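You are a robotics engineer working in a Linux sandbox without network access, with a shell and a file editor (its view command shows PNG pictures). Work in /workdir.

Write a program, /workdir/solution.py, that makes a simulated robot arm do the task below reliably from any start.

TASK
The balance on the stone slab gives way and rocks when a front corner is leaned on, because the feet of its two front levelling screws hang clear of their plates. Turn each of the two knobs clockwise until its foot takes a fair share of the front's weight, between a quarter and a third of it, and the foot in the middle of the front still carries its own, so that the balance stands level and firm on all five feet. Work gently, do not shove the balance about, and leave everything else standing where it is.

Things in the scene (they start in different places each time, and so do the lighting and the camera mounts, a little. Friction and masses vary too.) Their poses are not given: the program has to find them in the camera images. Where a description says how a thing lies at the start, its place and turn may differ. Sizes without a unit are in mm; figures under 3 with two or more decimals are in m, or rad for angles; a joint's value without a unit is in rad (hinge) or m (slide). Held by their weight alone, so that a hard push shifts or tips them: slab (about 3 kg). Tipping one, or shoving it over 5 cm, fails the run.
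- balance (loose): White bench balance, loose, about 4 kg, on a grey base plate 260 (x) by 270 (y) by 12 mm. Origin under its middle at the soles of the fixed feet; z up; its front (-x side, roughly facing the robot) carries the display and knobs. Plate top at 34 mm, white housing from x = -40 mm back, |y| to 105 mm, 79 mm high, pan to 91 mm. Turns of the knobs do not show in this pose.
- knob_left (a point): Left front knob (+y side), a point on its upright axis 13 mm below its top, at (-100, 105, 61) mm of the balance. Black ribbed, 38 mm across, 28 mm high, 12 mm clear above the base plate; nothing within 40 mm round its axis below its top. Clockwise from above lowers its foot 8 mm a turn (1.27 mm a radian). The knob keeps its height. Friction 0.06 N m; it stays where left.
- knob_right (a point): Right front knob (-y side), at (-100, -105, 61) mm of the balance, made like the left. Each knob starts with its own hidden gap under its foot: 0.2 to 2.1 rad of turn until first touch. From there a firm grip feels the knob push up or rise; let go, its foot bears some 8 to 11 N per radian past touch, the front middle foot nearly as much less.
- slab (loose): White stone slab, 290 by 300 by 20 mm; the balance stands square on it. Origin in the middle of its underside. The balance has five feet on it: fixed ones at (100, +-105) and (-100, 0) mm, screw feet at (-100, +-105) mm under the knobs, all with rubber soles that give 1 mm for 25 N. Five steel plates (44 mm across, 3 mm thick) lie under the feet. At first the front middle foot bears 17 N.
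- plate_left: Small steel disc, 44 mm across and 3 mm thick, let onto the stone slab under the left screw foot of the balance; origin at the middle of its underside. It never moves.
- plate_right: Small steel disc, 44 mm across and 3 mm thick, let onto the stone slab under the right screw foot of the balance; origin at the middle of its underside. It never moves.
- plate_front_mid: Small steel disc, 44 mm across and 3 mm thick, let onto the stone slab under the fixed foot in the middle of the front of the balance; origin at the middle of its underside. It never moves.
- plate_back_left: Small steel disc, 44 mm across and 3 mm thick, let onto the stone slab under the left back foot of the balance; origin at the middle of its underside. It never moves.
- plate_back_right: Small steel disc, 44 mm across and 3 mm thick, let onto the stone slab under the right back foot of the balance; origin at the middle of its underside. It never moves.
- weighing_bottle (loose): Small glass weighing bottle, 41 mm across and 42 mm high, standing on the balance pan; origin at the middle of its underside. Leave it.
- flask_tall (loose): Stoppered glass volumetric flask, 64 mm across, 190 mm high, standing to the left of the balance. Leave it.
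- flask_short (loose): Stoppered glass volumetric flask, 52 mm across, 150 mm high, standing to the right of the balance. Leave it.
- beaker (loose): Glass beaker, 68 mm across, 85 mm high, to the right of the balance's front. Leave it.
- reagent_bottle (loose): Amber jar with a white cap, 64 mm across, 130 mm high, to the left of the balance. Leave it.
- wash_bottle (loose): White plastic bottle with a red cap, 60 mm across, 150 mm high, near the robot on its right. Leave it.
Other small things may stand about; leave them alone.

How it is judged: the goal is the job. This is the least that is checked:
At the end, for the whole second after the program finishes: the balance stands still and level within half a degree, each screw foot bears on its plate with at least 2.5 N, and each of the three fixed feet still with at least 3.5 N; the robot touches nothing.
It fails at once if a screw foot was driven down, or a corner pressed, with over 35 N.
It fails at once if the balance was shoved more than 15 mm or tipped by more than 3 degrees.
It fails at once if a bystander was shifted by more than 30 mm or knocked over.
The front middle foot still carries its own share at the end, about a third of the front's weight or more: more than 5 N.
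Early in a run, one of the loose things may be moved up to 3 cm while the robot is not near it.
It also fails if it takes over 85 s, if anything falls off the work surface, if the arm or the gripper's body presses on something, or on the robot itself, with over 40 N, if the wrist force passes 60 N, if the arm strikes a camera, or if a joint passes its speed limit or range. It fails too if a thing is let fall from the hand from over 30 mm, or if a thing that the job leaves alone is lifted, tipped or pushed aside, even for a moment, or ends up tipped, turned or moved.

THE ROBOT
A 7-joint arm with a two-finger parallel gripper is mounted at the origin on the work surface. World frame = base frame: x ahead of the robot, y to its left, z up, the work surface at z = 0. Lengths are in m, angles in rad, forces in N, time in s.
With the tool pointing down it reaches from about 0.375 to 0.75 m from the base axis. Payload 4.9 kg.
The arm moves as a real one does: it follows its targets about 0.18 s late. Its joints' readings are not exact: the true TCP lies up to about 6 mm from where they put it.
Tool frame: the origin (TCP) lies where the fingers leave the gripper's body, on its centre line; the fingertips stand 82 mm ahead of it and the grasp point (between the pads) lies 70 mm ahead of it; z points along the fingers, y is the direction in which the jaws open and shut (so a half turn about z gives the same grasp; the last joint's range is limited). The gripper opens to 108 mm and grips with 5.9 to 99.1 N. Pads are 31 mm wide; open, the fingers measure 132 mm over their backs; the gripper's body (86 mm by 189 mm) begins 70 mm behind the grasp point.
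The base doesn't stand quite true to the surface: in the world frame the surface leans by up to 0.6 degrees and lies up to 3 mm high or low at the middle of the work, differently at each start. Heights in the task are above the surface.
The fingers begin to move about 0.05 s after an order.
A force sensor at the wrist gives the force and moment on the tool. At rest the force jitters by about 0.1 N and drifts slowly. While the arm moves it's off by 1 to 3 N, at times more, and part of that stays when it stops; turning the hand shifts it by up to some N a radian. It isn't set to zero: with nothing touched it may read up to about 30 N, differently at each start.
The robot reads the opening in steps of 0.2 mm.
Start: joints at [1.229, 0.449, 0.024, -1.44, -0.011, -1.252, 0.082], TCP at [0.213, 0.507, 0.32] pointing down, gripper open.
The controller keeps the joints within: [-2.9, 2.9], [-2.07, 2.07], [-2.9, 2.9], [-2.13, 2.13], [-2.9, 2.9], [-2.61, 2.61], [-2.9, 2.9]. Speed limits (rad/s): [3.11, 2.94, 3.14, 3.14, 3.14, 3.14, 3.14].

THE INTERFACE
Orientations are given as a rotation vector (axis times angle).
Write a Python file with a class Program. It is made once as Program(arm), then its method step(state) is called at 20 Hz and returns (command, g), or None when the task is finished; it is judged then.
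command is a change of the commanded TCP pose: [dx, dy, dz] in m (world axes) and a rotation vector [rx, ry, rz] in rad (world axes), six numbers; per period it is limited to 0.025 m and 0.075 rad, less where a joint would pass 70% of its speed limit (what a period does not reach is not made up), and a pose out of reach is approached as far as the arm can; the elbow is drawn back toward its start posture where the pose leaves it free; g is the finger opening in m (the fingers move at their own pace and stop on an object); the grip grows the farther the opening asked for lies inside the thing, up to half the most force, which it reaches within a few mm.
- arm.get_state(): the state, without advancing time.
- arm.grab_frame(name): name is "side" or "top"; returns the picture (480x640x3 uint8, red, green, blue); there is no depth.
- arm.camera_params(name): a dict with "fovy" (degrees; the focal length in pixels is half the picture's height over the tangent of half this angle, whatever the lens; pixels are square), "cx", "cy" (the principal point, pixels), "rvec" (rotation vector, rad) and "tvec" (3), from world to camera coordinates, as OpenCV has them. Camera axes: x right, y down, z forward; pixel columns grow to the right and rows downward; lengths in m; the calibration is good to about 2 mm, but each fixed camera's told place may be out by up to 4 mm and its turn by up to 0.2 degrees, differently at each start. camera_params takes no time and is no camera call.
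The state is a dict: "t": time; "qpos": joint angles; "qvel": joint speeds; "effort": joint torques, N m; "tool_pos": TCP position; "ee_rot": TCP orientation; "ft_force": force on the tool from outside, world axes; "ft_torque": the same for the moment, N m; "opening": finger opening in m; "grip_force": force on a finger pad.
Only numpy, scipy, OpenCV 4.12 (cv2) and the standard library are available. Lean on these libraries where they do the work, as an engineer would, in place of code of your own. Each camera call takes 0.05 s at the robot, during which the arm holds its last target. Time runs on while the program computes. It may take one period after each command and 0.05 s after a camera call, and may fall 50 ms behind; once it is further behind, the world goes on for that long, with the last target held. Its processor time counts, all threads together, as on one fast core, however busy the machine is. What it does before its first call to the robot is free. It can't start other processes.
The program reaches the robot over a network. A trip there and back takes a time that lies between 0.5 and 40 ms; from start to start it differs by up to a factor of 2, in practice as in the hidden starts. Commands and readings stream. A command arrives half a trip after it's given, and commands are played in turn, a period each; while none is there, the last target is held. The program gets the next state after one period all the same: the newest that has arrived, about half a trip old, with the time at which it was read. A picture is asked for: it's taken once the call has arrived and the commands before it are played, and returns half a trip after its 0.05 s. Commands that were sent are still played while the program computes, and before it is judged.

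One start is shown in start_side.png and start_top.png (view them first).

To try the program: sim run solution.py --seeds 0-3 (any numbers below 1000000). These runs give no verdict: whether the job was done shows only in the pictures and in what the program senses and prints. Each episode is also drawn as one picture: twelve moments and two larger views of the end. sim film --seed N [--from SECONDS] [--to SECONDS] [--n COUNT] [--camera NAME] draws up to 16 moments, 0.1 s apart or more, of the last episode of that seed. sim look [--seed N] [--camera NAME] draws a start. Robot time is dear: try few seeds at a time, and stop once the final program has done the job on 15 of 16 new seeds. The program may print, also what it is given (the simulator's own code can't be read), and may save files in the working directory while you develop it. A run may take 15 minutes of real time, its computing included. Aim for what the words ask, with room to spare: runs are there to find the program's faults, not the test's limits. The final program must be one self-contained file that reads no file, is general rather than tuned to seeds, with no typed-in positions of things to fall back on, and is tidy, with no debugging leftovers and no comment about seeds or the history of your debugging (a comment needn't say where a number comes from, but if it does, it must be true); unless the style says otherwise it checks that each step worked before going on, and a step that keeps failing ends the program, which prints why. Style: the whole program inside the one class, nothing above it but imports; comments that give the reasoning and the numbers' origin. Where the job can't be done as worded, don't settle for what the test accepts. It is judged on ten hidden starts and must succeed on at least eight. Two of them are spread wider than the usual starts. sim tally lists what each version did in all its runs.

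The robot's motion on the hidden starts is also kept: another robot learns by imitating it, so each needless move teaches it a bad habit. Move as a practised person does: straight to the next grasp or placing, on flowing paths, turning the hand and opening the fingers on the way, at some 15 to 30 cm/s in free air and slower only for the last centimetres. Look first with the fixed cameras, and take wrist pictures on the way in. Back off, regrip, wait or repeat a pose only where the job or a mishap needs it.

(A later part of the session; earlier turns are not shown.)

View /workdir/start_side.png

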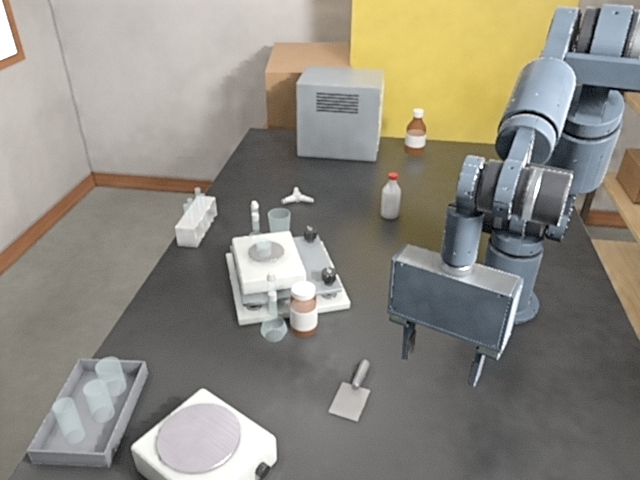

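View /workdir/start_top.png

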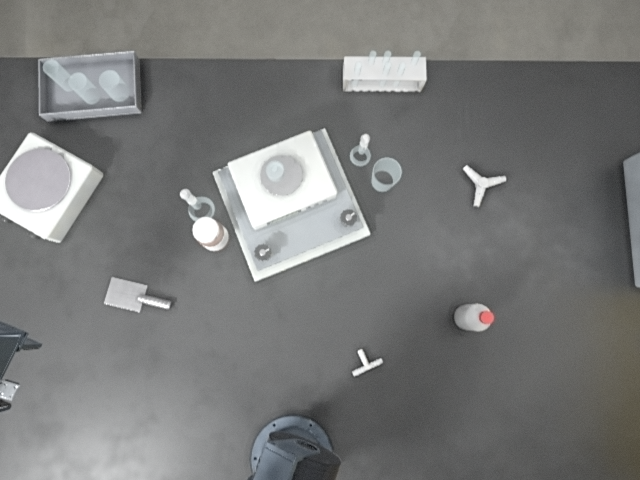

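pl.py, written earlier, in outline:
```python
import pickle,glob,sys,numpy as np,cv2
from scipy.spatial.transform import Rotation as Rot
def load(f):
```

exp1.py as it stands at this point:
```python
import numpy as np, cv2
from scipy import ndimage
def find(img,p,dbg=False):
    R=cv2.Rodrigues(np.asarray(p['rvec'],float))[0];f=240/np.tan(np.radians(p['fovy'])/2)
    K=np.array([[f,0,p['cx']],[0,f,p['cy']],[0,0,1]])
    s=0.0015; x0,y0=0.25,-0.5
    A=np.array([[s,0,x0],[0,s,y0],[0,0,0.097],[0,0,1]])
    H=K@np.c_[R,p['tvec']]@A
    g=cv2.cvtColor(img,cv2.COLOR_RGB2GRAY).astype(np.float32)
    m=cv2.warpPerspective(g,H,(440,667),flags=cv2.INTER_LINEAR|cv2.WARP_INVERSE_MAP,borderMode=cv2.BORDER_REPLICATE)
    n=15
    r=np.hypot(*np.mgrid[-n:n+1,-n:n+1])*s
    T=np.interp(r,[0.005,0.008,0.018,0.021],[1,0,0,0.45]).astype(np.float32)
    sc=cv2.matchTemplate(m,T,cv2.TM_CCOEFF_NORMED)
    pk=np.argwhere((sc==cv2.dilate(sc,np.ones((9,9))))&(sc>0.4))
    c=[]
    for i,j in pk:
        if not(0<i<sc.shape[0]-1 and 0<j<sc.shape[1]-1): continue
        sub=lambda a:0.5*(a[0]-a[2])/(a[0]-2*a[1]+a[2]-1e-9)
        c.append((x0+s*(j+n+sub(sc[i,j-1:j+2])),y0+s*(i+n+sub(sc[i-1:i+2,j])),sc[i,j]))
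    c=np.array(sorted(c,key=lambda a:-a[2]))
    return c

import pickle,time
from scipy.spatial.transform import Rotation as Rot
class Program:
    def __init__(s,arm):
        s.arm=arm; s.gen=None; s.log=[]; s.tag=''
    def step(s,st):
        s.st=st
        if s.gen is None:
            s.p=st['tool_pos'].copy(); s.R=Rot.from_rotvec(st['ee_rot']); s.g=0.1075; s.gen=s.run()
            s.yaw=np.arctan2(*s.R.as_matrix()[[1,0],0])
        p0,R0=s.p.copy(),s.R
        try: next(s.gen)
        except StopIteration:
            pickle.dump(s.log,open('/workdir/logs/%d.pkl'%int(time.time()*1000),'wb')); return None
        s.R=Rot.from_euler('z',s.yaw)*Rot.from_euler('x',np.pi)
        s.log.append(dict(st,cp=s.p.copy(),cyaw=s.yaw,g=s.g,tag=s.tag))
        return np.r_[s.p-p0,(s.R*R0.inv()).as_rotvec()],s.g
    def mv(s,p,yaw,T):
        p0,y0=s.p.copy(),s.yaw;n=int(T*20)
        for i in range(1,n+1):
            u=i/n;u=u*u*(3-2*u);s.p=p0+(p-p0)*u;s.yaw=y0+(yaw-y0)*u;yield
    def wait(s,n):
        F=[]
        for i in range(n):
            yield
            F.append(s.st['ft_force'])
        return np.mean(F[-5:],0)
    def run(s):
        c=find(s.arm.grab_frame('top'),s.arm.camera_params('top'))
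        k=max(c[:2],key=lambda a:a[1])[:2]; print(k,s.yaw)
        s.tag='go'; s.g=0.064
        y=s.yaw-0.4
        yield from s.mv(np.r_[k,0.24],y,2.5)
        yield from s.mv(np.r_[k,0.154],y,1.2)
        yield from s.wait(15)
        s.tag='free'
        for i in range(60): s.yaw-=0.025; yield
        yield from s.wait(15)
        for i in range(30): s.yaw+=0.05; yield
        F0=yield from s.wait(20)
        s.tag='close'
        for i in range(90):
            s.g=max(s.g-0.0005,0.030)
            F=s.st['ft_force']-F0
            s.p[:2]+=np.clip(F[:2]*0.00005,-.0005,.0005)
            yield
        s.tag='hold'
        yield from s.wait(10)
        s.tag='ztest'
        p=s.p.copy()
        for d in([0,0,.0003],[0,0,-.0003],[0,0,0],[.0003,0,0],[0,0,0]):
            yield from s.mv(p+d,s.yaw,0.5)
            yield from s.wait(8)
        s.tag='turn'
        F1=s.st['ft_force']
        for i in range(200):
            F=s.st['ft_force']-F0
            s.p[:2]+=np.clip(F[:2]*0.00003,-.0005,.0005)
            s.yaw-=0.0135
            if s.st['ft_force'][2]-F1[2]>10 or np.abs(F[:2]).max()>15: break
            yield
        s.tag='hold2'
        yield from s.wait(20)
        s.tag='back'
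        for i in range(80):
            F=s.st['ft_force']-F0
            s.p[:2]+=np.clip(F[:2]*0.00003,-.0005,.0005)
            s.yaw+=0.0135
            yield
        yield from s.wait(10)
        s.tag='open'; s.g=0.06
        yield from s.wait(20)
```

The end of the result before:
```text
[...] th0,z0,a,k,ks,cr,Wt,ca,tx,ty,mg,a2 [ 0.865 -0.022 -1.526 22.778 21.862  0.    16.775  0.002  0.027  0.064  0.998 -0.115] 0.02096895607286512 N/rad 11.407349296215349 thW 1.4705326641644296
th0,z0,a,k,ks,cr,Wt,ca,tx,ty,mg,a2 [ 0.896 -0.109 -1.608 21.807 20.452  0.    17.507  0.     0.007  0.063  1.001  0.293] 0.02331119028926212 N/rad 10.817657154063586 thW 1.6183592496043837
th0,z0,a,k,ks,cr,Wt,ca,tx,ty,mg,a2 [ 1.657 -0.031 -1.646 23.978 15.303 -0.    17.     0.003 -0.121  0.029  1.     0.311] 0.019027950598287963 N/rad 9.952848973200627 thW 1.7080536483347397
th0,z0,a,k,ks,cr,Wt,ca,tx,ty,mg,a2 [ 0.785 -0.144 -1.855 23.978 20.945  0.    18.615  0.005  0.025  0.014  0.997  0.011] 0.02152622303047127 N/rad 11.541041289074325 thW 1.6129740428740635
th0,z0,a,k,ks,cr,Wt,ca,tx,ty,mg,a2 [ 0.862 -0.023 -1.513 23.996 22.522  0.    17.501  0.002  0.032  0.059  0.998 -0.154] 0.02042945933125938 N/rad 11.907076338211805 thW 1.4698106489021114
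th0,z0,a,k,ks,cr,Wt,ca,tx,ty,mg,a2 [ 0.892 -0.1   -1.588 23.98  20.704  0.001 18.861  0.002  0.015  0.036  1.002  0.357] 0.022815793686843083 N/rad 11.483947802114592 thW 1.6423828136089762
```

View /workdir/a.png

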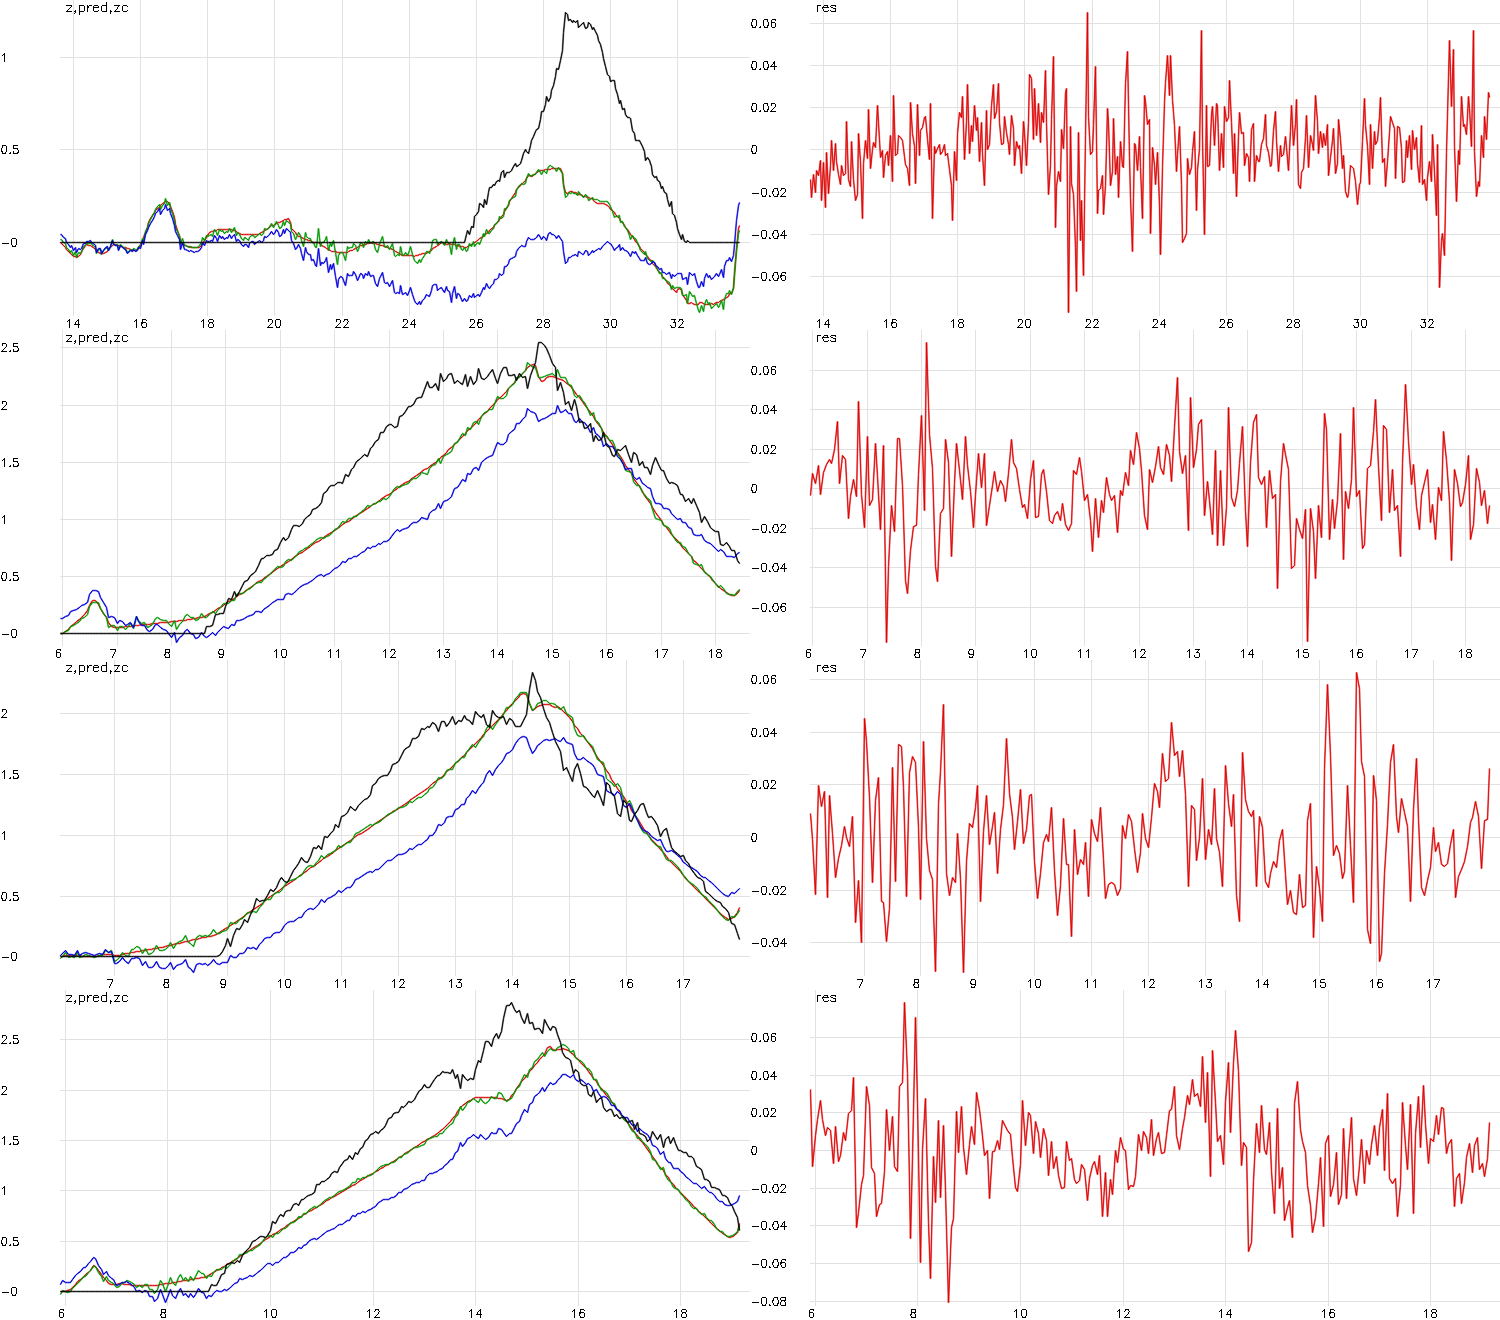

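```bash
cd /workdir; cat > solution.py <<'E'
import itertools

import cv2
import numpy as np
from scipy.ndimage import map_coordinates, uniform_filter1d
from scipy.spatial.transform import Rotation


class Program:
    """Sets the balance's two levelling screws by feel.

    The top camera finds the knobs. The hand centres itself on each by touch,
    grips it and turns it clockwise in one stroke, yielding to what it feels.
    The balance is a rigid plate on springs, so the wrist's force and moment
    tell how high the corner would stand with its foot in the air; any rise
    beyond that is the foot bearing. That gives the angle of first touch, and
    the same spring model says how much further to turn.

    The job is written as generators: one yield is one control period.
    Units are m, rad, N and s. Knob 0 is the left one, knob 1 the right one.
    """

    DT = 0.05

    # The balance, from the task's description (balance frame; heights in the world).
    KNOBS = np.array([[-0.100, 0.105], [-0.100, -0.105]])
    FIXED_FEET = np.array([[0.100, 0.105], [0.100, -0.105], [-0.100, 0.0]])
    KNOB_TOP = 0.097            # slab 20 + plate 3 + knob point 61 + 13 mm
    LEAD = 0.008 / (2 * np.pi)  # foot travel per radian
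    FRONT_WEIGHT = 17.0
    SHARE = 0.29                # midway between a quarter and a third
    LARGEST_GAP = 2.1

    # Measured on the robot, by turning a knob until the middle foot lifted.
    SOLE_STIFFNESS = 22e3       # as felt from the hand; nominally 25 N/mm
    SCREW_STIFFNESS = 20.5e3    # sole and screw together
    GRIPPED_WIDTH = 0.0373      # opening read with the knob in the grip
    SENSOR_TO_GRASP = 0.200     # moment over force for a push on a pad
    ELBOW_DRIFT = -1.55e-3      # false TCP height per radian of joint 3

    # The hand.
    GRASP_POINT = 0.070
    GRASP_Z = 0.156             # pads cover 23 mm of the knob, tips 17 mm over the plate
    HOP_Z = 0.205               # tips 20 mm over the housing
    TRAVEL_Z = 0.260            # tips over all but the tall flask, which stands further back
    WIDE = 0.067                # leaves about 14 mm to the knob and to the housing alike
    NARROW = 0.058              # enough once one knob has been located by touch
    SQUEEZE = 0.030             # far enough inside the knob for the full 50 N
    TURN_RATE = 0.45            # some 20 readings between first touch and the goal
    # Yield in m/s per N. On an arm of 5 to 10 N/mm these settle within a
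    # second, and stay stable with its 0.18 s lag.
    YIELD = np.array([4e-4, 4e-4, 2e-4])
    FORCE_LIMIT = 16.0          # under half of what the balance may be pressed with

    class Mishap(Exception):
        """A step did not work; the message says why."""

    def __init__(self, arm):
        self.arm = arm
        self.job = None
        self.knobs = None            # as the camera places them
        self.offset = np.zeros(2)    # from there to where the arm feels them
        self.free_air = []           # (yaw, wrench) read with nothing touched

    def step(self, state):
        self.state = state
        if self.job is None:
            self.goal = np.r_[state["tool_pos"], self.yaw_near(0.0)]  # x, y, z, yaw
            self.opening = state["opening"]
            self.sent = state["tool_pos"].copy(), Rotation.from_rotvec(state["ee_rot"])
            self.job = self.run()
        try:
            next(self.job)
        except StopIteration:
            return None
        pos = self.goal[:3].copy()
        rot = Rotation.from_euler("xz", [np.pi, self.goal[3]])
        command = np.r_[pos - self.sent[0], (rot * self.sent[1].inv()).as_rotvec()]
        self.sent = pos, rot
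        return command, self.opening

    # ---------------------------------------------------------------- the job

    def run(self):
        lookout = self.goal.copy()
        try:
            yield from self.find_knobs()
            for knob in (0, 1):
                yield from self.take_hold(knob, lookout)
                yield from self.turn(knob)
                yield from self.let_go()
            print("Both screw feet are set.")
        except self.Mishap as why:
            print("Stopped:", why)
            self.opening = max(self.opening, self.NARROW)
            yield from self.pause(0.3)
        yield from self.rise(self.HOP_Z)

    def take_hold(self, knob, lookout):
        """Grip a knob; after a miss, clear the camera's view and look again."""
        for tries_left in (2, 1, 0):
            try:
                if self.goal[2] < self.HOP_Z:
                    yield from self.hop(knob)
                else:
                    yield from self.approach(knob)
                yield from self.grip()
                return
            except self.Mishap as why:
                if not tries_left:
                    raise
                print("Trying again:", why)
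            self.opening = self.WIDE
            yield from self.pause(0.3)
            yield from self.rise(self.TRAVEL_Z)
            yield from self.glide([self.leg(0.0, lookout - self.goal)])
            yield from self.pause(0.3)
            yield from self.find_knobs()

    # ----------------------------------------------------------------- seeing

    def find_knobs(self):
        for _ in range(5):
            pair = self.best_pair(*self.look())
            if pair is not None:
                self.knobs = pair
                return
            yield from self.pause(0.2)
        raise self.Mishap("the top camera does not show the balance's two knobs")

    def follow_knobs(self):
        """Look again on the way in, for the balance may have been moved."""
        spots, brightness = self.look()
        seen = self.best_pair(spots, brightness)
        if seen is None:
            # The arm hides the left knob first; the right one still shows a shift.
            near = [s[:2] for s in spots
                    if s[2] > 0.5 and np.linalg.norm(s[:2] - self.knobs[1]) < 0.04]
            if not near:
                return
            seen = self.knobs + near[0] - self.knobs[1]
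        if 0.003 < np.linalg.norm(seen - self.knobs, axis=1).max() < 0.06:
            self.knobs = seen

    def look(self):
        """Knob-like spots (x, y, score; best first) and a brightness lookup.

        The picture is redrawn to scale on the plane of the knob tops, where a
        knob is a bright hub in a dark ring 38 mm across, on a grey ground.
        """
        picture = cv2.cvtColor(self.arm.grab_frame("top"), cv2.COLOR_RGB2GRAY)
        cam = self.arm.camera_params("top")
        focal = picture.shape[0] / 2 / np.tan(np.radians(cam["fovy"]) / 2)
        lens = np.array([[focal, 0, cam["cx"]], [0, focal, cam["cy"]], [0, 0, 1]])
        pose = np.c_[Rotation.from_rotvec(cam["rvec"]).as_matrix(), cam["tvec"]]
        cell, corner, size = 0.0015, np.array([0.2, -0.6]), (480, 800)  # the arm's reach and more
        plane = np.array([[cell, 0, corner[0]], [0, cell, corner[1]],
                          [0, 0, self.KNOB_TOP], [0, 0, 1]])
        plan = cv2.warpPerspective(picture.astype(np.float32), lens @ pose @ plane, size,
                                   flags=cv2.INTER_LINEAR | cv2.WARP_INVERSE_MAP,
                                   borderMode=cv2.BORDER_REPLICATE)

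        half = 15
        radius = cell * np.hypot(*np.mgrid[-half:half + 1, -half:half + 1])
        template = np.interp(radius, [0.005, 0.008, 0.018, 0.021], [1, 0, 0, 0.45])
        score = cv2.matchTemplate(plan, template.astype(np.float32), cv2.TM_CCOEFF_NORMED)
        peaks = (score == cv2.dilate(score, np.ones((9, 9)))) & (score > 0.3)

        def vertex(a):  # of the parabola through three neighbouring scores
            return 0.5 * (a[0] - a[2]) / (a[0] - 2 * a[1] + a[2] - 1e-9)

        spots = []
        for row, col in np.argwhere(peaks[1:-1, 1:-1]) + 1:
            at = [col + vertex(score[row, col - 1:col + 2]), row + vertex(score[row - 1:row + 2, col])]
            spots.append(np.r_[corner + cell * (np.array(at) + half), score[row, col]])
        spots.sort(key=lambda s: -s[2])

        def brightness(points):
            return map_coordinates(plan, ((points - corner) / cell).T[::-1], order=1)

        return spots[:25], brightness

    def best_pair(self, spots, brightness):
        """The two spots, left first, 210 mm apart with the white housing behind them."""
        housing = np.array(list(itertools.product(np.linspace(-0.025, 0.1, 6), (-0.09, -0.07, 0.07, 0.09))))
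        plate = np.array(list(itertools.product((-0.115, -0.1, -0.085), np.linspace(-0.07, 0.07, 7))))
        best, best_score = None, 0.9
        for a, b in itertools.permutations(spots, 2):
            pair = np.array([a[:2], b[:2]])
            if abs(np.linalg.norm(pair[0] - pair[1]) - 0.210) > 0.010 or a[2] + b[2] < best_score:
                continue
            axes = self.balance_axes(pair)
            white, grey = (brightness(pair.mean(0) + (p - self.KNOBS.mean(0)) @ axes)
                           for p in (housing, plate))
            faces_robot = axes[0] @ pair.mean(0) > 0
            if faces_robot and np.percentile(white, 15) > 1.05 * np.median(grey):
                best, best_score = pair, a[2] + b[2]
        return best

    @staticmethod
    def balance_axes(knobs):
        """Rows: the balance's x and y axes in the world."""
        y = (knobs[0] - knobs[1]) / np.linalg.norm(knobs[0] - knobs[1])
        return np.array([[y[1], -y[0]], y])

    # ---------------------------------------------------------------- feeling

    def yaw_near(self, yaw):
        """The hand's measured yaw, unwrapped to lie near the given one."""
        x = Rotation.from_rotvec(self.state["ee_rot"]).apply([1, 0, 0])
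        return yaw + np.angle(complex(x[0], x[1]) * np.exp(-1j * yaw))

    @staticmethod
    def heading(yaw):
        return np.stack([np.cos(yaw), np.sin(yaw)], axis=-1)

    def grasp_point(self):
        rot = Rotation.from_rotvec(self.state["ee_rot"])
        return self.state["tool_pos"] + rot.apply([0, 0, self.GRASP_POINT])

    def reading(self):
        return np.r_[self.yaw_near(self.goal[3]), self.state["ft_force"], self.state["ft_torque"]]

    def tare(self):
        """Zero the wrist sensor, at rest, for the turn to come.

        Part of the sensor's horizontal zero is fixed in the hand and turns
        with it. That part is fitted to all free-air readings so far (as
        complex numbers x + iy), which span the hand's turn on the way in.
        """
        for _ in range(4):
            yield
            self.free_air.append(self.reading())
        air = np.array(self.free_air)
        self.zero = air[-4:].mean(0)
        basis = np.c_[np.ones(len(air)), np.exp(1j * air[:, 0])]
        horizontal = air[:, [1, 4]] + 1j * air[:, [2, 5]]
        self.turning_zero = np.linalg.lstsq(basis, horizontal, rcond=None)[0][1]

    def wrench(self):
        """Force and moment on the hand from outside."""
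        now = self.reading()
        f, m = self.turning_zero * (np.exp(1j * now[0]) - np.exp(1j * self.zero[0]))
        wrench = (now - self.zero)[1:] - [f.real, f.imag, 0, m.real, m.imag, 0]
        if np.linalg.norm(wrench[:3]) > self.FORCE_LIMIT:
            raise self.Mishap("the knob pushes back with over %.0f N" % self.FORCE_LIMIT)
        return wrench

    def push(self):
        """Force on the pads; sideways it is taken from the far less noisy moment."""
        w = self.wrench()
        return np.array([-w[4] / self.SENSOR_TO_GRASP, w[3] / self.SENSOR_TO_GRASP, w[2]])

    # ----------------------------------------------------------------- moving

    def pause(self, seconds):
        for _ in range(round(seconds / self.DT)):
            yield

    @staticmethod
    def leg(start, change, least=0.6):
        """(start, duration, change of x, y, z, yaw), peaking at 0.3 m/s or 1.2 rad/s."""
        change = np.array(change, float)
        return start, max(least, np.linalg.norm(change[:3]) / 0.2, abs(change[3]) / 0.8), change

    def glide(self, legs):
        """Play eased legs; where they overlap in time they blend into one curve.

        Yields the time played, and the caller may edit the list on the way.
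        """
        def ease(u):
            u = np.clip(u, 0.0, 1.0)
            return u * u * (3 - 2 * u)

        t = 0.0
        while t < max(start + span for start, span, _ in legs):
            for start, span, change in legs:
                self.goal += change * (ease((t + self.DT - start) / span) - ease((t - start) / span))
            t += self.DT
            yield t

    def rise(self, z):
        if self.goal[2] < z:
            yield from self.glide([self.leg(0.0, [0, 0, z - self.goal[2], 0])])
            yield from self.pause(0.2)

    def reach(self, legs):
        """Glide in with open fingers, and back off if they meet anything."""
        free_fz = self.state["ft_force"][2]
        for t in itertools.chain(self.glide(legs), self.pause(0.3)):
            yield t
            if self.state["ft_force"][2] - free_fz > 8.0:  # motion alone gives about 3 N
                self.goal[:3] = self.state["tool_pos"] + [0, 0, 0.003]
                raise self.Mishap("a finger met something on the way down")
            self.free_air.append(self.reading())
        if np.linalg.norm(self.state["tool_pos"] - self.goal[:3]) > 0.003:
            raise self.Mishap("the arm does not get to the knob")

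    def approach(self, knob):
        """Sweep in from the side and down over a knob, watching it on the way."""
        self.opening = self.WIDE
        aim = self.knobs[knob] + self.offset
        # Wound 2.4 rad back from its middle, the last joint can turn both knobs
        # as far as they may need without unwinding in between.
        yaw = np.arctan2(aim[1], aim[0]) + 2.4
        across = self.leg(0.0, np.r_[aim, self.TRAVEL_Z, yaw] - self.goal)
        down = (across[1] - 0.4, 1.2, np.array([0, 0, self.GRASP_Z - self.TRAVEL_Z, 0]))
        legs = [across, down]
        looks = [0.65 * across[1], down[0] - self.DT]  # both knobs in view; last chance
        for t in self.reach(legs):
            yield
            if looks and t >= looks[0]:
                looks.pop(0)
                self.follow_knobs()
                shift = self.knobs[knob] + self.offset - aim
                aim += shift
                legs.append((t, 0.5, np.r_[shift, 0, 0]))

    def hop(self, knob):
        """Arc from one knob to the other, moving sideways only with the tips above them."""
        up = np.array([0, 0, self.HOP_Z - self.goal[2], 0])
        across = self.leg(0.35, np.r_[self.knobs[knob] + self.offset - self.goal[:2], 0, 0])
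        down = np.array([0, 0, self.GRASP_Z - self.HOP_Z, 0])
        yield from self.reach([(0.0, 0.55, up), across, (across[1] + 0.15, 0.8, down)])

    def give_way(self):
        self.goal[:3] += self.YIELD * self.push() * self.DT

    # --------------------------------------------------------------- the knob

    def grip(self):
        """Close until one pad touches, then move over so as to shut without shoving."""
        yield from self.tare()
        jaw = np.r_[self.heading(self.goal[3] + np.pi / 2), 0]
        touch = 0.0
        while abs(touch) < 1.0 and self.opening > self.GRIPPED_WIDTH:
            self.opening -= 0.0014
            yield
            touch = self.push() @ jaw
        slack = max(self.state["opening"] - self.GRIPPED_WIDTH, 0.0) if abs(touch) >= 1.0 else 0.0
        steps = int(slack / 0.002) + 1
        for i in range(1, steps + 4):
            if i <= steps:
                self.goal[:3] += np.sign(touch) * slack / 2 / steps * jaw
            # The fingers answer three periods sooner than the arm, so they start later.
            self.opening = self.GRIPPED_WIDTH + slack * (1 - np.clip((i - 3) / steps, 0, 1))
            yield
        self.opening = self.SQUEEZE
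        for _ in range(5):
            yield
            self.give_way()
        if self.state["grip_force"] < 20 or abs(self.state["opening"] - self.GRIPPED_WIDTH) > 0.0025:
            raise self.Mishap("the fingers did not close on the knob")

    def spring_model(self, knob):
        """How the knob's corner gives, and how far past touch the knob must go.

        With its own foot in the air the corner rises by give @ (upward force,
        moment lifting +x, moment lifting +y). The right foot, set second,
        takes a sixth of the left one's load off it again; the left knob goes
        that much further, so that the two end up alike.
        """
        feet = [(foot, self.SOLE_STIFFNESS) for foot in self.FIXED_FEET]
        if knob == 1:
            feet.append((self.KNOBS[0], self.SCREW_STIFFNESS))

        def lever(point):
            return np.r_[1.0, point - self.KNOBS[knob]]

        give = np.linalg.inv(sum(k * np.outer(lever(p), lever(p)) for p, k in feet))[0]
        travel = sum(give @ lever(p) for p in self.KNOBS[knob:]) + 1 / self.SCREW_STIFFNESS
        return give, self.SHARE * self.FRONT_WEIGHT * travel / self.LEAD

    def first_touch(self, samples, give, eccentricity):
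        """The angle of first touch (mean and spread), and the misfit in height.

        Each trial angle predicts the corner's rise, and is weighed by how well
        that fits. Until the foot touches, all angles still ahead fit alike.
        """
        angle, height, lift, elbow = np.array(samples).T
        elbow = elbow - elbow[0]
        trials = np.arange(0.0, self.LARGEST_GAP + 0.6, 0.005)
        # Of the screw's travel past touch, this part lifts the corner; the sole takes the rest.
        part = give[0] / (give[0] + 1 / self.SCREW_STIFFNESS)
        past = self.LEAD * (angle - trials[:, None]) - uniform_filter1d(lift, 5, mode="nearest")
        misfit = height - height[0] - lift - self.ELBOW_DRIFT * elbow - part * np.maximum(past, 0)

        # Unknowns fitted alongside, each with its likely size: the starting
        # height, the error of the elbow drift, and a slow wave from the
        # sensor's zero and from circling a knob that leans by up to 0.012 rad.
        wave = np.hypot(3e-5, 0.012 * eccentricity)
        drifts = np.c_[1e-3 * np.ones_like(angle), 3e-4 * elbow, wave * self.heading(angle)]
        noise = 5e-5  # the sensor's noise while turning, as a height, allowing for its correlation
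        fitted = np.linalg.solve(drifts.T @ drifts + noise ** 2 * np.eye(4), drifts.T @ misfit.T)
        left = misfit - (drifts @ fitted).T
        cost = (left ** 2).sum(1) / noise ** 2 + (fitted ** 2).sum(0)
        weight = np.exp((cost.min() - cost) / 2)
        mean = np.average(trials, weights=weight)
        spread = np.sqrt(np.average((trials - mean) ** 2, weights=weight))
        return mean, spread, left[cost.argmin()].std()

    def turn(self, knob):
        """Turn the gripped knob clockwise until its foot bears its share."""
        name = ("left", "right")[knob]
        give, past_touch = self.spring_model(knob)
        axes = self.balance_axes(self.knobs)
        yaw0, point0 = self.yaw_near(self.goal[3]), self.grasp_point()
        samples, rate, settled = [], 0.0, 0
        chords, products = 0.01, 0.0  # a little ballast keeps the first estimates near zero
        for _ in range(round(20 / self.DT)):
            yaw, point, wrench = self.yaw_near(self.goal[3]), self.grasp_point(), self.wrench()
            if self.state["grip_force"] < 20:
                raise self.Mishap("lost the grip on the %s knob" % name)

            # The knob may sit off centre along the pads, and the hand must then
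            # circle its axis. The path so far shows the radius.
            chord = self.heading(yaw) - self.heading(yaw0)
            chords += chord @ chord
            products += chord @ (point - point0)[:2]
            eccentricity = products / chords

            # The hand's load about the sole under the knob (61 mm below the pads).
            arm = np.r_[eccentricity * self.heading(yaw), self.SENSOR_TO_GRASP + 0.061]
            mx, my = axes @ (wrench[3:] + np.cross(arm, wrench[:3]))[:2]
            samples.append((yaw0 - yaw, point[2], give @ [-wrench[2], my, -mx], self.state["qpos"][2]))
            touch, spread, misfit = self.first_touch(samples, give, abs(eccentricity))

            to_go = touch + past_touch - (yaw0 - self.goal[3])
            settled = settled + 1 if abs(to_go) < 0.015 else 0  # 0.015 rad is 0.15 N
            if settled >= 5:
                break
            if self.state["qpos"][6] > 2.78 or yaw0 - yaw > self.LARGEST_GAP + past_touch + 0.3:
                raise self.Mishap("the %s foot was not felt to touch its plate" % name)
            wanted = 0.0 if settled else np.clip(5 * to_go, -self.TURN_RATE, self.TURN_RATE)
            rate = np.clip(wanted, rate - 0.15, rate + 0.15)
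            before = self.heading(self.goal[3])
            self.goal[3] -= rate * self.DT
            self.goal[:2] += eccentricity * (self.heading(self.goal[3]) - before)
            self.give_way()
            yield
        else:
            raise self.Mishap("the %s knob's setting does not settle" % name)

        if spread > 0.1 or misfit > 1.2e-4:
            raise self.Mishap("the %s corner did not rise as a bearing foot would lift it" % name)
        print("%s knob: touch at %.2f +- %.2f rad, turned %.2f rad." % (name, touch, spread, yaw0 - yaw))
        self.offset = point[:2] - eccentricity * self.heading(yaw) - self.knobs[knob]

    def let_go(self):
        self.opening = self.NARROW
        for _ in range(20):
            yield
            if self.state["opening"] > self.GRIPPED_WIDTH + 0.006:
                return
        raise self.Mishap("the fingers do not open")
E
cat > mkdev.py <<'E'
import sys
src=open('solution.py').read()
src+='''

import pickle,time
Base=Program
class Program(Base):
    def step(s,st):
        if s.job is None: s.log=[]; s.tag='go'; s.extra=dict(looks=[],turns=[])
        r=Base.step(s,st)
        s.log.append(dict(st,cp=s.goal[:3].copy(),cyaw=s.goal[3],g=s.opening,tag=s.tag))
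        if r is None:
            s.log[0]['kn']=dict(s.extra,knobs=s.knobs)
            pickle.dump(s.log,open('/workdir/logs/%d_%d.pkl'%(time.time(),abs(s.log[0]['ft_force'][0])*1e4),'wb'))
        return r
    def best_pair(s,spots,b):
        r=Base.best_pair(s,spots,b)
        print('look t=%.2f'%s.state['t'],None if r is None else r.round(4).tolist(),[x.round(3).tolist() for x in spots[:3]])
        return r
    def grip(s):
        s.tag='grip'; yield from Base.grip(s)
    def let_go(s):
        s.tag='go'; yield from Base.let_go(s)
    def first_touch(s,*a):
        s.last=a; r=Base.first_touch(s,*a); s.hist.append(r); return r
    def turn(s,k):
        s.tag='turn%d'%k; s.hist=[]; o=s.offset.copy()
        try: yield from Base.turn(s,k)
        finally: s.extra['turns'].append((s.last,s.hist))
        print('  offset',(s.offset*1e3).round(1),'e %.1f'%(s.last[2]*1e3),'misfit %.3f'%(s.hist[-1][2]*1e3),'t',s.state['t'])
'''
if len(sys.argv)>1: src+='''
    def run(s):
        yield from Base.run(s)
        s.FORCE_LIMIT=25
        for k in (1,0):
            s.tag='go'
            if k==1: yield from s.reach([(0,.8,np.r_[s.knobs[1]+s.offset,s.GRASP_Z,s.goal[3]]-s.goal)])
            else: yield from s.hop(k)
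            yield from s.pause(2.0)
            yield from s.grip()
            s.tag='audit%d'%k
            for target in (-13,6,-13,0):
                d=np.sign(s.push()[2]-target)
                for i in range(150):
                    f=s.push()
                    if d*(f[2]-target)<0: break
                    s.goal[:2]+=2e-5*f[:2]; s.goal[2]+=d*3e-5
                    yield
            yield from s.let_go()
        yield from s.rise(s.HOP_Z)
'''
open('dev.py','w').write(src)
E
python3 mkdev.py audit; sim run dev.py --seeds 4-6
```

```text
seed 4: ran (48.96 s)
  peaks (forces smoothed over 0.04 s; joint_speed as a share of its limit): {'wrist_N': 17.34, 'joint_speed': 0.41}
  printed:
    look t=0.00 [[0.5899, 0.0656], [0.4635, -0.1004]] [[0.464, -0.1, 0.798], [0.59, 0.066, 0.599], [0.442, -0.217, 0.459]]
    look t=1.95 [[0.5899, 0.0656], [0.4635, -0.1001]] [[0.464, -0.1, 0.866], [0.59, 0.066, 0.593], [0.442, -0.218, 0.491]]
    look t=2.60 None [[0.464, -0.101, 0.814], [0.442, -0.218, 0.471], [0.591, 0.065, 0.457]]
    left knob: touch at 0.31 +- 0.04 rad, turned 0.84 rad.
      offset [ 6.6 -2.4] e 6.6 misfit 0.028 t 8.1583
    right knob: touch at 1.09 +- 0.04 rad, turned 1.51 rad.
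      offset [ 4.4 -3.6] e 1.0 misfit 0.026 t 15.9583
    Both screw feet are set.
seed 5: ran (51.56 s)
  peaks (forces smoothed over 0.04 s; joint_speed as a share of its limit): {'wrist_N': 16.82, 'joint_speed': 0.47}
  printed:
    look t=0.00 [[0.5003, 0.1059], [0.4713, -0.1011]] [[0.471, -0.101, 0.683], [0.5, 0.106, 0.614], [0.719, 0.224, 0.467]]
    look t=1.70 [[0.5002, 0.1059], [0.4712, -0.101]] [[0.471, -0.101, 0.682], [0.5, 0.106, 0.606], [0.719, 0.224, 0.471]]
    look t=2.15 [[0.5002, 0.1059], [0.4712, -0.1011]] [[0.471, -0.101, 0.684], [0.5, 0.106, 0.613], [0.719, 0.224, 0.489]]
    left knob: touch at 1.12 +- 0.03 rad, turned 1.65 rad.
      offset [ 3.1 -3.4] e 4.3 misfit 0.030 t 9.6083
    right knob: touch at 1.28 +- 0.03 rad, turned 1.70 rad.
      offset [ 2.5 -5.2] e 2.0 misfit 0.030 t 18.2083
    Both screw feet are set.
seed 6: ran (47.76 s)
  peaks (forces smoothed over 0.04 s; joint_speed as a share of its limit): {'wrist_N': 17.1, 'joint_speed': 0.52}
  printed:
    look t=0.00 [[0.4504, 0.1352], [0.4453, -0.0748]] [[0.45, 0.135, 0.807], [0.445, -0.075, 0.799], [0.496, -0.195, 0.473]]
    look t=1.50 [[0.4503, 0.1348], [0.4454, -0.0748]] [[0.445, -0.075, 0.784], [0.45, 0.135, 0.749], [0.496, -0.195, 0.478]]
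    look t=1.90 None [[0.445, -0.075, 0.772], [0.45, 0.135, 0.737], [0.496, -0.195, 0.477]]
    left knob: touch at 1.23 +- 0.03 rad, turned 1.76 rad.
      offset [ 4.9 -1.7] e 5.1 misfit 0.029 t 9.6083
    right knob: touch at 0.62 +- 0.04 rad, turned 1.04 rad.
      offset [ 2.4 -2.5] e 2.4 misfit 0.030 t 16.2583
    Both screw feet are set.
seed 4 drawn, picture: /workdir/pics/film_11_4.png
seed 5 drawn, picture: /workdir/pics/film_11_5.png
seed 6 drawn, picture: /workdir/pics/film_11_6.png
3 run
```

```bash
cd /workdir; cat > aud.py <<'E'
from pl import *
from scipy.optimize import least_squares
from scipy.ndimage import uniform_filter1d as uf
np.set_printoptions(precision=2,suppress=True,linewidth=200)
P=[]
for f in sorted(glob.glob('logs/*.pkl'))[-int(sys.argv[1]):]:
  D=load(f);tag=D['tag'];kl,kr=D['kn']['knobs'];ey=np.r_[(kl-kr)/np.linalg.norm(kl-kr),0];ex=np.cross(ey,[0,0,1])
  for k in (0,1):
    idx=np.where(tag=='audit%d'%k)[0]
    if not len(idx): continue
    W=np.c_[D['ft_force'],D['ft_torque']]
    j=idx[0]-1
    while tag[j]=='grip': j-=1
    W=(W-W[j-15:j+5].mean(0))[idx];F=W[:,:3];Ms=W[:,3:]+np.cross([0,0,.261],F)
    z=(D['tool_pos']+.07*D['M'][:,:,2])[idx,2]*1e3;z-=z[0];q3=D['qpos'][idx,2];q3=q3-q3[0]
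    Q=uf(np.c_[-F[:,2],Ms@ey,-Ms@ex],3,axis=0);z=uf(z,3)+1.55*q3
    sg=1 if k==0 else -1
    feet=np.array([[1,0,-.105*sg],[1,.2,0],[1,.2,-.21*sg],[1,0,-.21*sg],[1,0,0]])
    def model(p):
        F0,kk,ks,z0,dr,ca=p
        g=np.linalg.inv(feet[:4].T@np.diag([kk,kk,kk,ks])@feet[:4])[0];c=g[0];lift=Q@g
        con=lift/(1+c*ks)
        return np.maximum(con,lift-c*F0)+z0+dr*np.linspace(0,1,len(z))+ca*Q[:,0],lift/c
    r=least_squares(lambda p:np.r_[(model(p)[0]-z)/.02,(p[5])/.0015],[5,22,20,0,0,0],x_scale=[1,5,5,.1,.1,.01])
    print(f[-12:],'knob',k,'F0,k,ks,z0,drift,ca',r.x,'rms %.3f'%(model(r.x)[0]-z).std())
    P.append(('knob%d'%k,model(r.x)[1],np.c_[z,model(r.x)[0]]))
plot(P,'a.png',W=750,H=330,cols=2)
E
python3 aud.py 3; cp a.png b.png; python3 - <<'E'
import sys; sys.path.insert(0,'/workdir')
from pl import *
D=load(sorted(glob.glob('/workdir/logs/*.pkl'))[-1]);m=D['t']<19;t=D['t'][m];tag=D['tag'][m]
mk=[(t[i],tag[i]) for i in range(1,len(t)) if tag[i]!=tag[i-1]]
c=lambda a:(a-a[0])[m]
v=np.linalg.norm(np.gradient(D['tool_pos'],D['t'],axis=0),axis=1)
plot([('F',t,c(D['ft_force'])),('T',t,c(D['ft_torque'])),('speed',t,v[m]),('z',t,D['tool_pos'][m,2]),('q7,q3,open',t,np.c_[D['qpos'][:,6],D['qpos'][:,2]*5,D['opening']*30][m]),('yaw rate',t,np.gradient(D['yaw'],D['t'])[m])],'/workdir/a.png',marks=mk)
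E
```

View /workdir/b.png

View /workdir/a.png

```text
13_46913.pkl knob 0 F0,k,ks,z0,drift,ca [ 5.68 19.13 14.42 -0.01  0.01 -0.  ] rms 0.009
13_46913.pkl knob 1 F0,k,ks,z0,drift,ca [ 7.02 16.46 17.14 -0.   -0.01 -0.  ] rms 0.018
4_109372.pkl knob 0 F0,k,ks,z0,drift,ca [ 5.27 18.14 17.94 -0.01  0.01  0.  ] rms 0.014
4_109372.pkl knob 1 F0,k,ks,z0,drift,ca [ 6.81 16.3  16.66  0.02 -0.02 -0.  ] rms 0.013
19_20132.pkl knob 0 F0,k,ks,z0,drift,ca [ 6.89 15.94 17.36  0.01 -0.01 -0.  ] rms 0.014
19_20132.pkl knob 1 F0,k,ks,z0,drift,ca [ 6.39 15.35 17.49 -0.01  0.   -0.  ] rms 0.016
```

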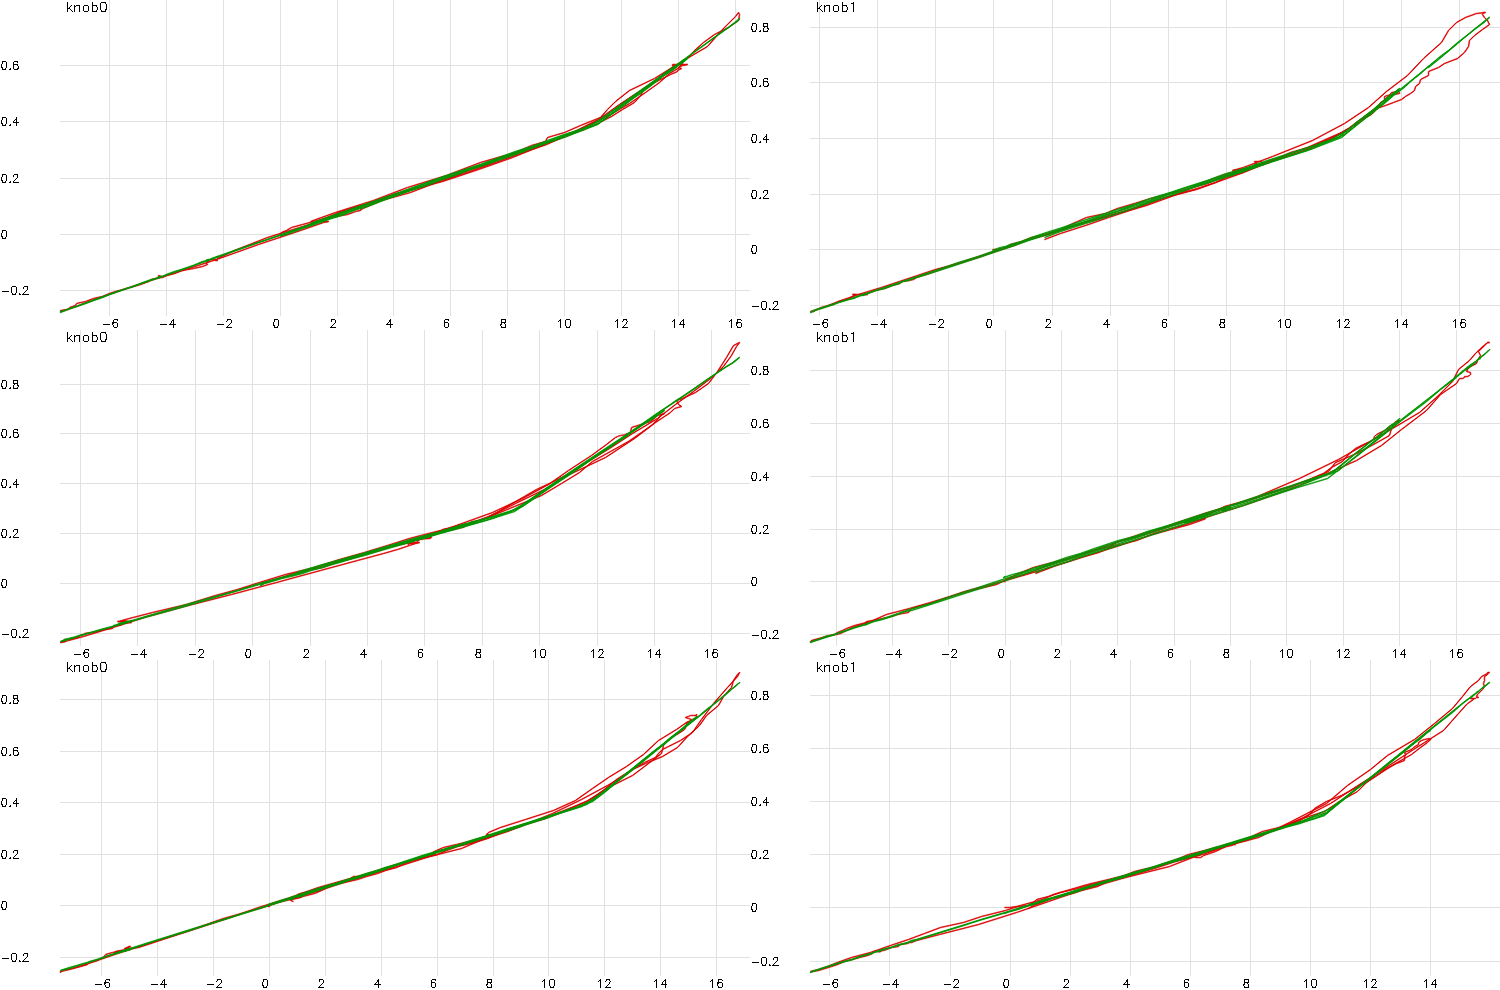

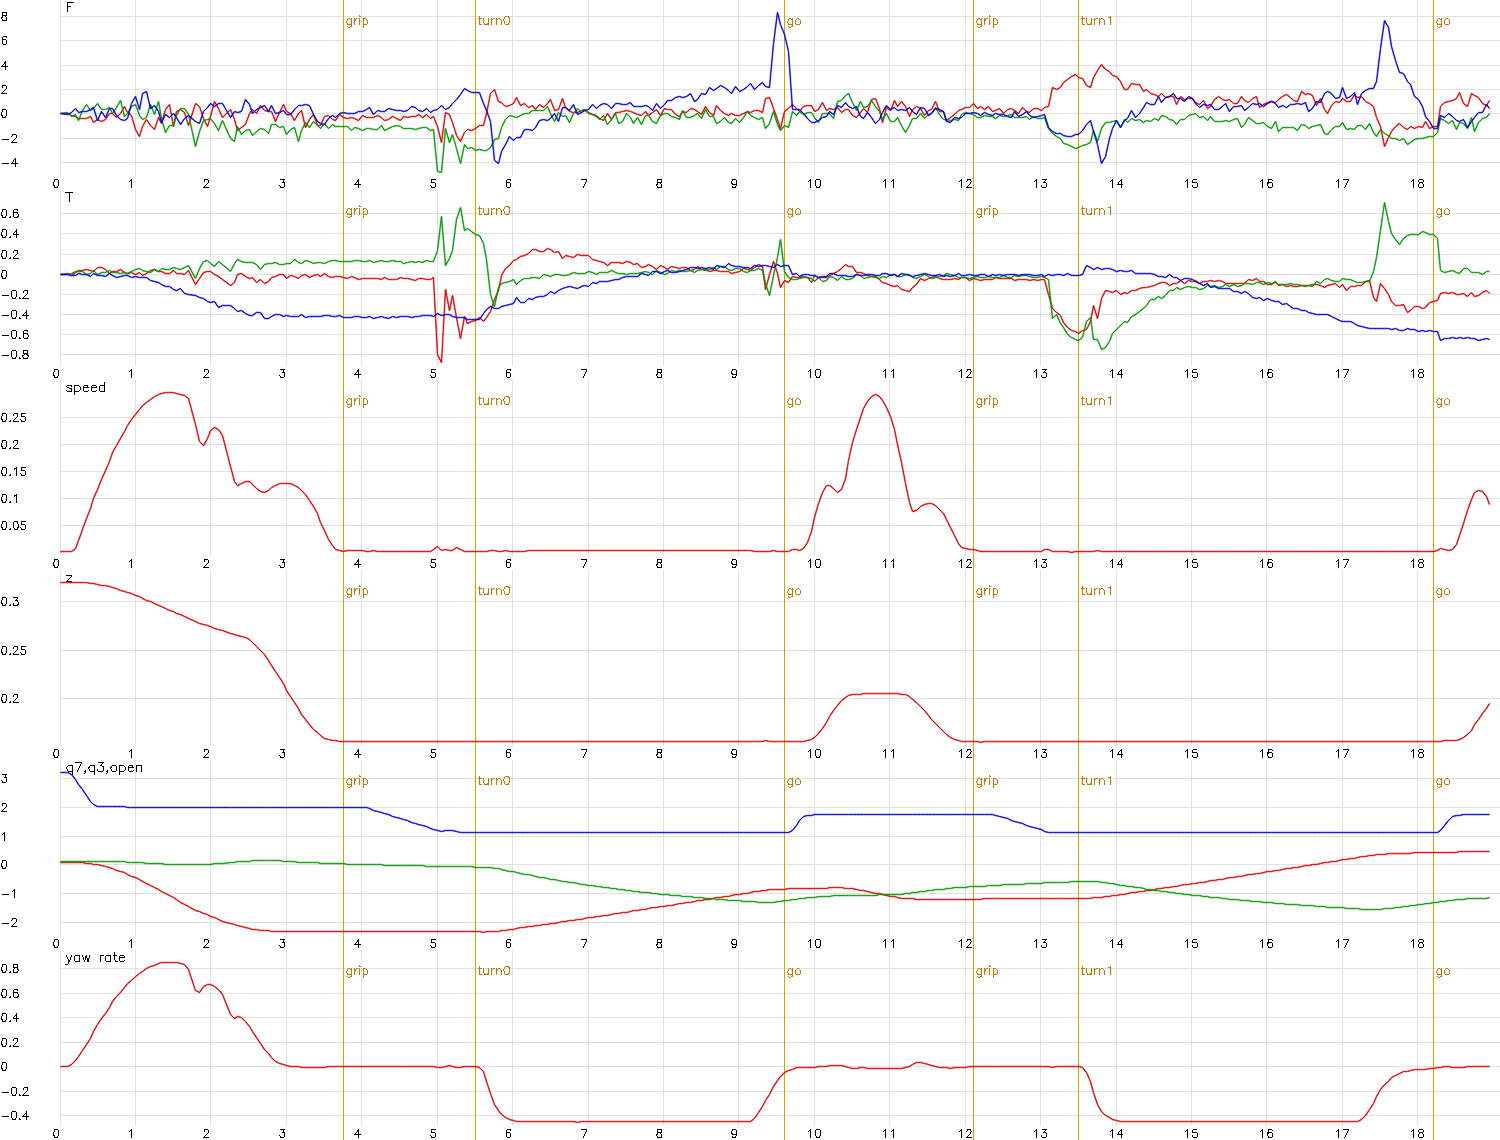

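```bash
cd /workdir; cat > aud.py <<'E'
from pl import *
from scipy.optimize import least_squares
from scipy.ndimage import uniform_filter1d as uf
np.set_printoptions(precision=2,suppress=True,linewidth=200)
P=[]
feet=np.array([[1,0,.105],[1,0,-.105],[1,0,0],[1,.2,.105],[1,.2,-.105]])
def solve(Q,f0,k):
    act=np.ones((len(Q),5),bool)
    for _ in range(5):
        K=np.einsum('ni,ia,ib->nab',act*k+1e-3,feet,feet); x=np.linalg.solve(K,(Q-((~act)*f0)@feet)[...,None])[...,0]
        act=f0-k*(x@feet.T)>0
    return x
for f in sorted(glob.glob('logs/*.pkl'))[-int(sys.argv[1]):]:
  D=load(f);tag=D['tag'];kl,kr=D['kn']['knobs'];ey=np.r_[(kl-kr)/np.linalg.norm(kl-kr),0];ex=np.cross(ey,[0,0,1])
  S=[]
  for k in (0,1):
    idx=np.where(tag=='audit%d'%k)[0]
    if not len(idx): continue
    W=np.c_[D['ft_force'],D['ft_torque']]
    j=idx[0]-1
    while tag[j]=='grip': j-=1
    W=(W-W[j-15:j+5].mean(0))[idx];F=W[:,:3];Ms=W[:,3:]+np.cross([0,0,.261],F)
    z=(D['tool_pos']+.07*D['M'][:,:,2])[idx,2]*1e3;z-=z[0];q3=D['qpos'][idx,2];q3=q3-q3[0]
    Q=uf(np.c_[-F[:,2],Ms@ey,-Ms@ex-F[:,2]*feet[k,2]],3,axis=0);z=uf(z,3)+1.55*q3
    S.append((k,Q,z))
  if len(S)<2: continue
  def model(p,k,Q):
    FL,FR,Fm,kk,ks,ca=p[:6]
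    x=solve(Q,np.array([FL,FR,Fm,11-(FL-FR)/2,11+(FL-FR)/2]),np.array([ks,ks,kk,kk,kk]))
    return x@feet[k]+p[6+2*k]+p[7+2*k]*np.linspace(0,1,len(Q))+ca*Q[:,0]
  for wp in (3,.1):
    rs=[least_squares(lambda p:np.r_[np.concatenate([(model(p,k,Q)-z)/.025 for k,Q,z in S]),(p[5]-.002)/.002,(p[:3].sum()-17)/wp],[a,b,17-a-b,22,20,0,0,0,0,0],x_scale=[1,1,1,5,5,.01,.1,.1,.1,.1]) for a,b in((5,5),(4,4),(5.7,5.7))]
    r=min(rs,key=lambda r:r.cost);p=r.x
    print(f[-12:],'FL FR Fm',p[:3],'share',p[:3]/p[:3].sum(),'k ks',p[3:5],'ca %.4f cost %.0f'%(p[5],r.cost))
  for k,Q,z in S: P.append(('knob%d'%k,Q[:,0],np.c_[z,model(p,k,Q)]))
plot(P,'a.png',W=750,H=330,cols=2)
E
python3 aud.py 3
```

View /workdir/a.png

```text
13_46913.pkl FL FR Fm [5.45 5.83 8.4 ] share [0.28 0.3  0.43] k ks [21.8  16.67] ca 0.0035 cost 62
13_46913.pkl FL FR Fm [ 3.48  4.07 10.09] share [0.2  0.23 0.57] k ks [23.22 12.  ] ca -0.0027 cost 120
4_109372.pkl FL FR Fm [11.66 10.43 -8.56] share [ 0.86  0.77 -0.63] k ks [-314.14   45.39] ca 0.0428 cost 650
4_109372.pkl FL FR Fm [10.51  9.2  -2.77] share [ 0.62  0.54 -0.16] k ks [-352.67   32.38] ca 0.0438 cost 824
19_20132.pkl FL FR Fm [5.41 4.81 7.95] share [0.3  0.26 0.44] k ks [23.49 19.49] ca 0.0062 cost 56
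19_20132.pkl FL FR Fm [4.8  4.16 8.33] share [0.28 0.24 0.48] k ks [25.87 17.76] ca 0.0059 cost 68
```

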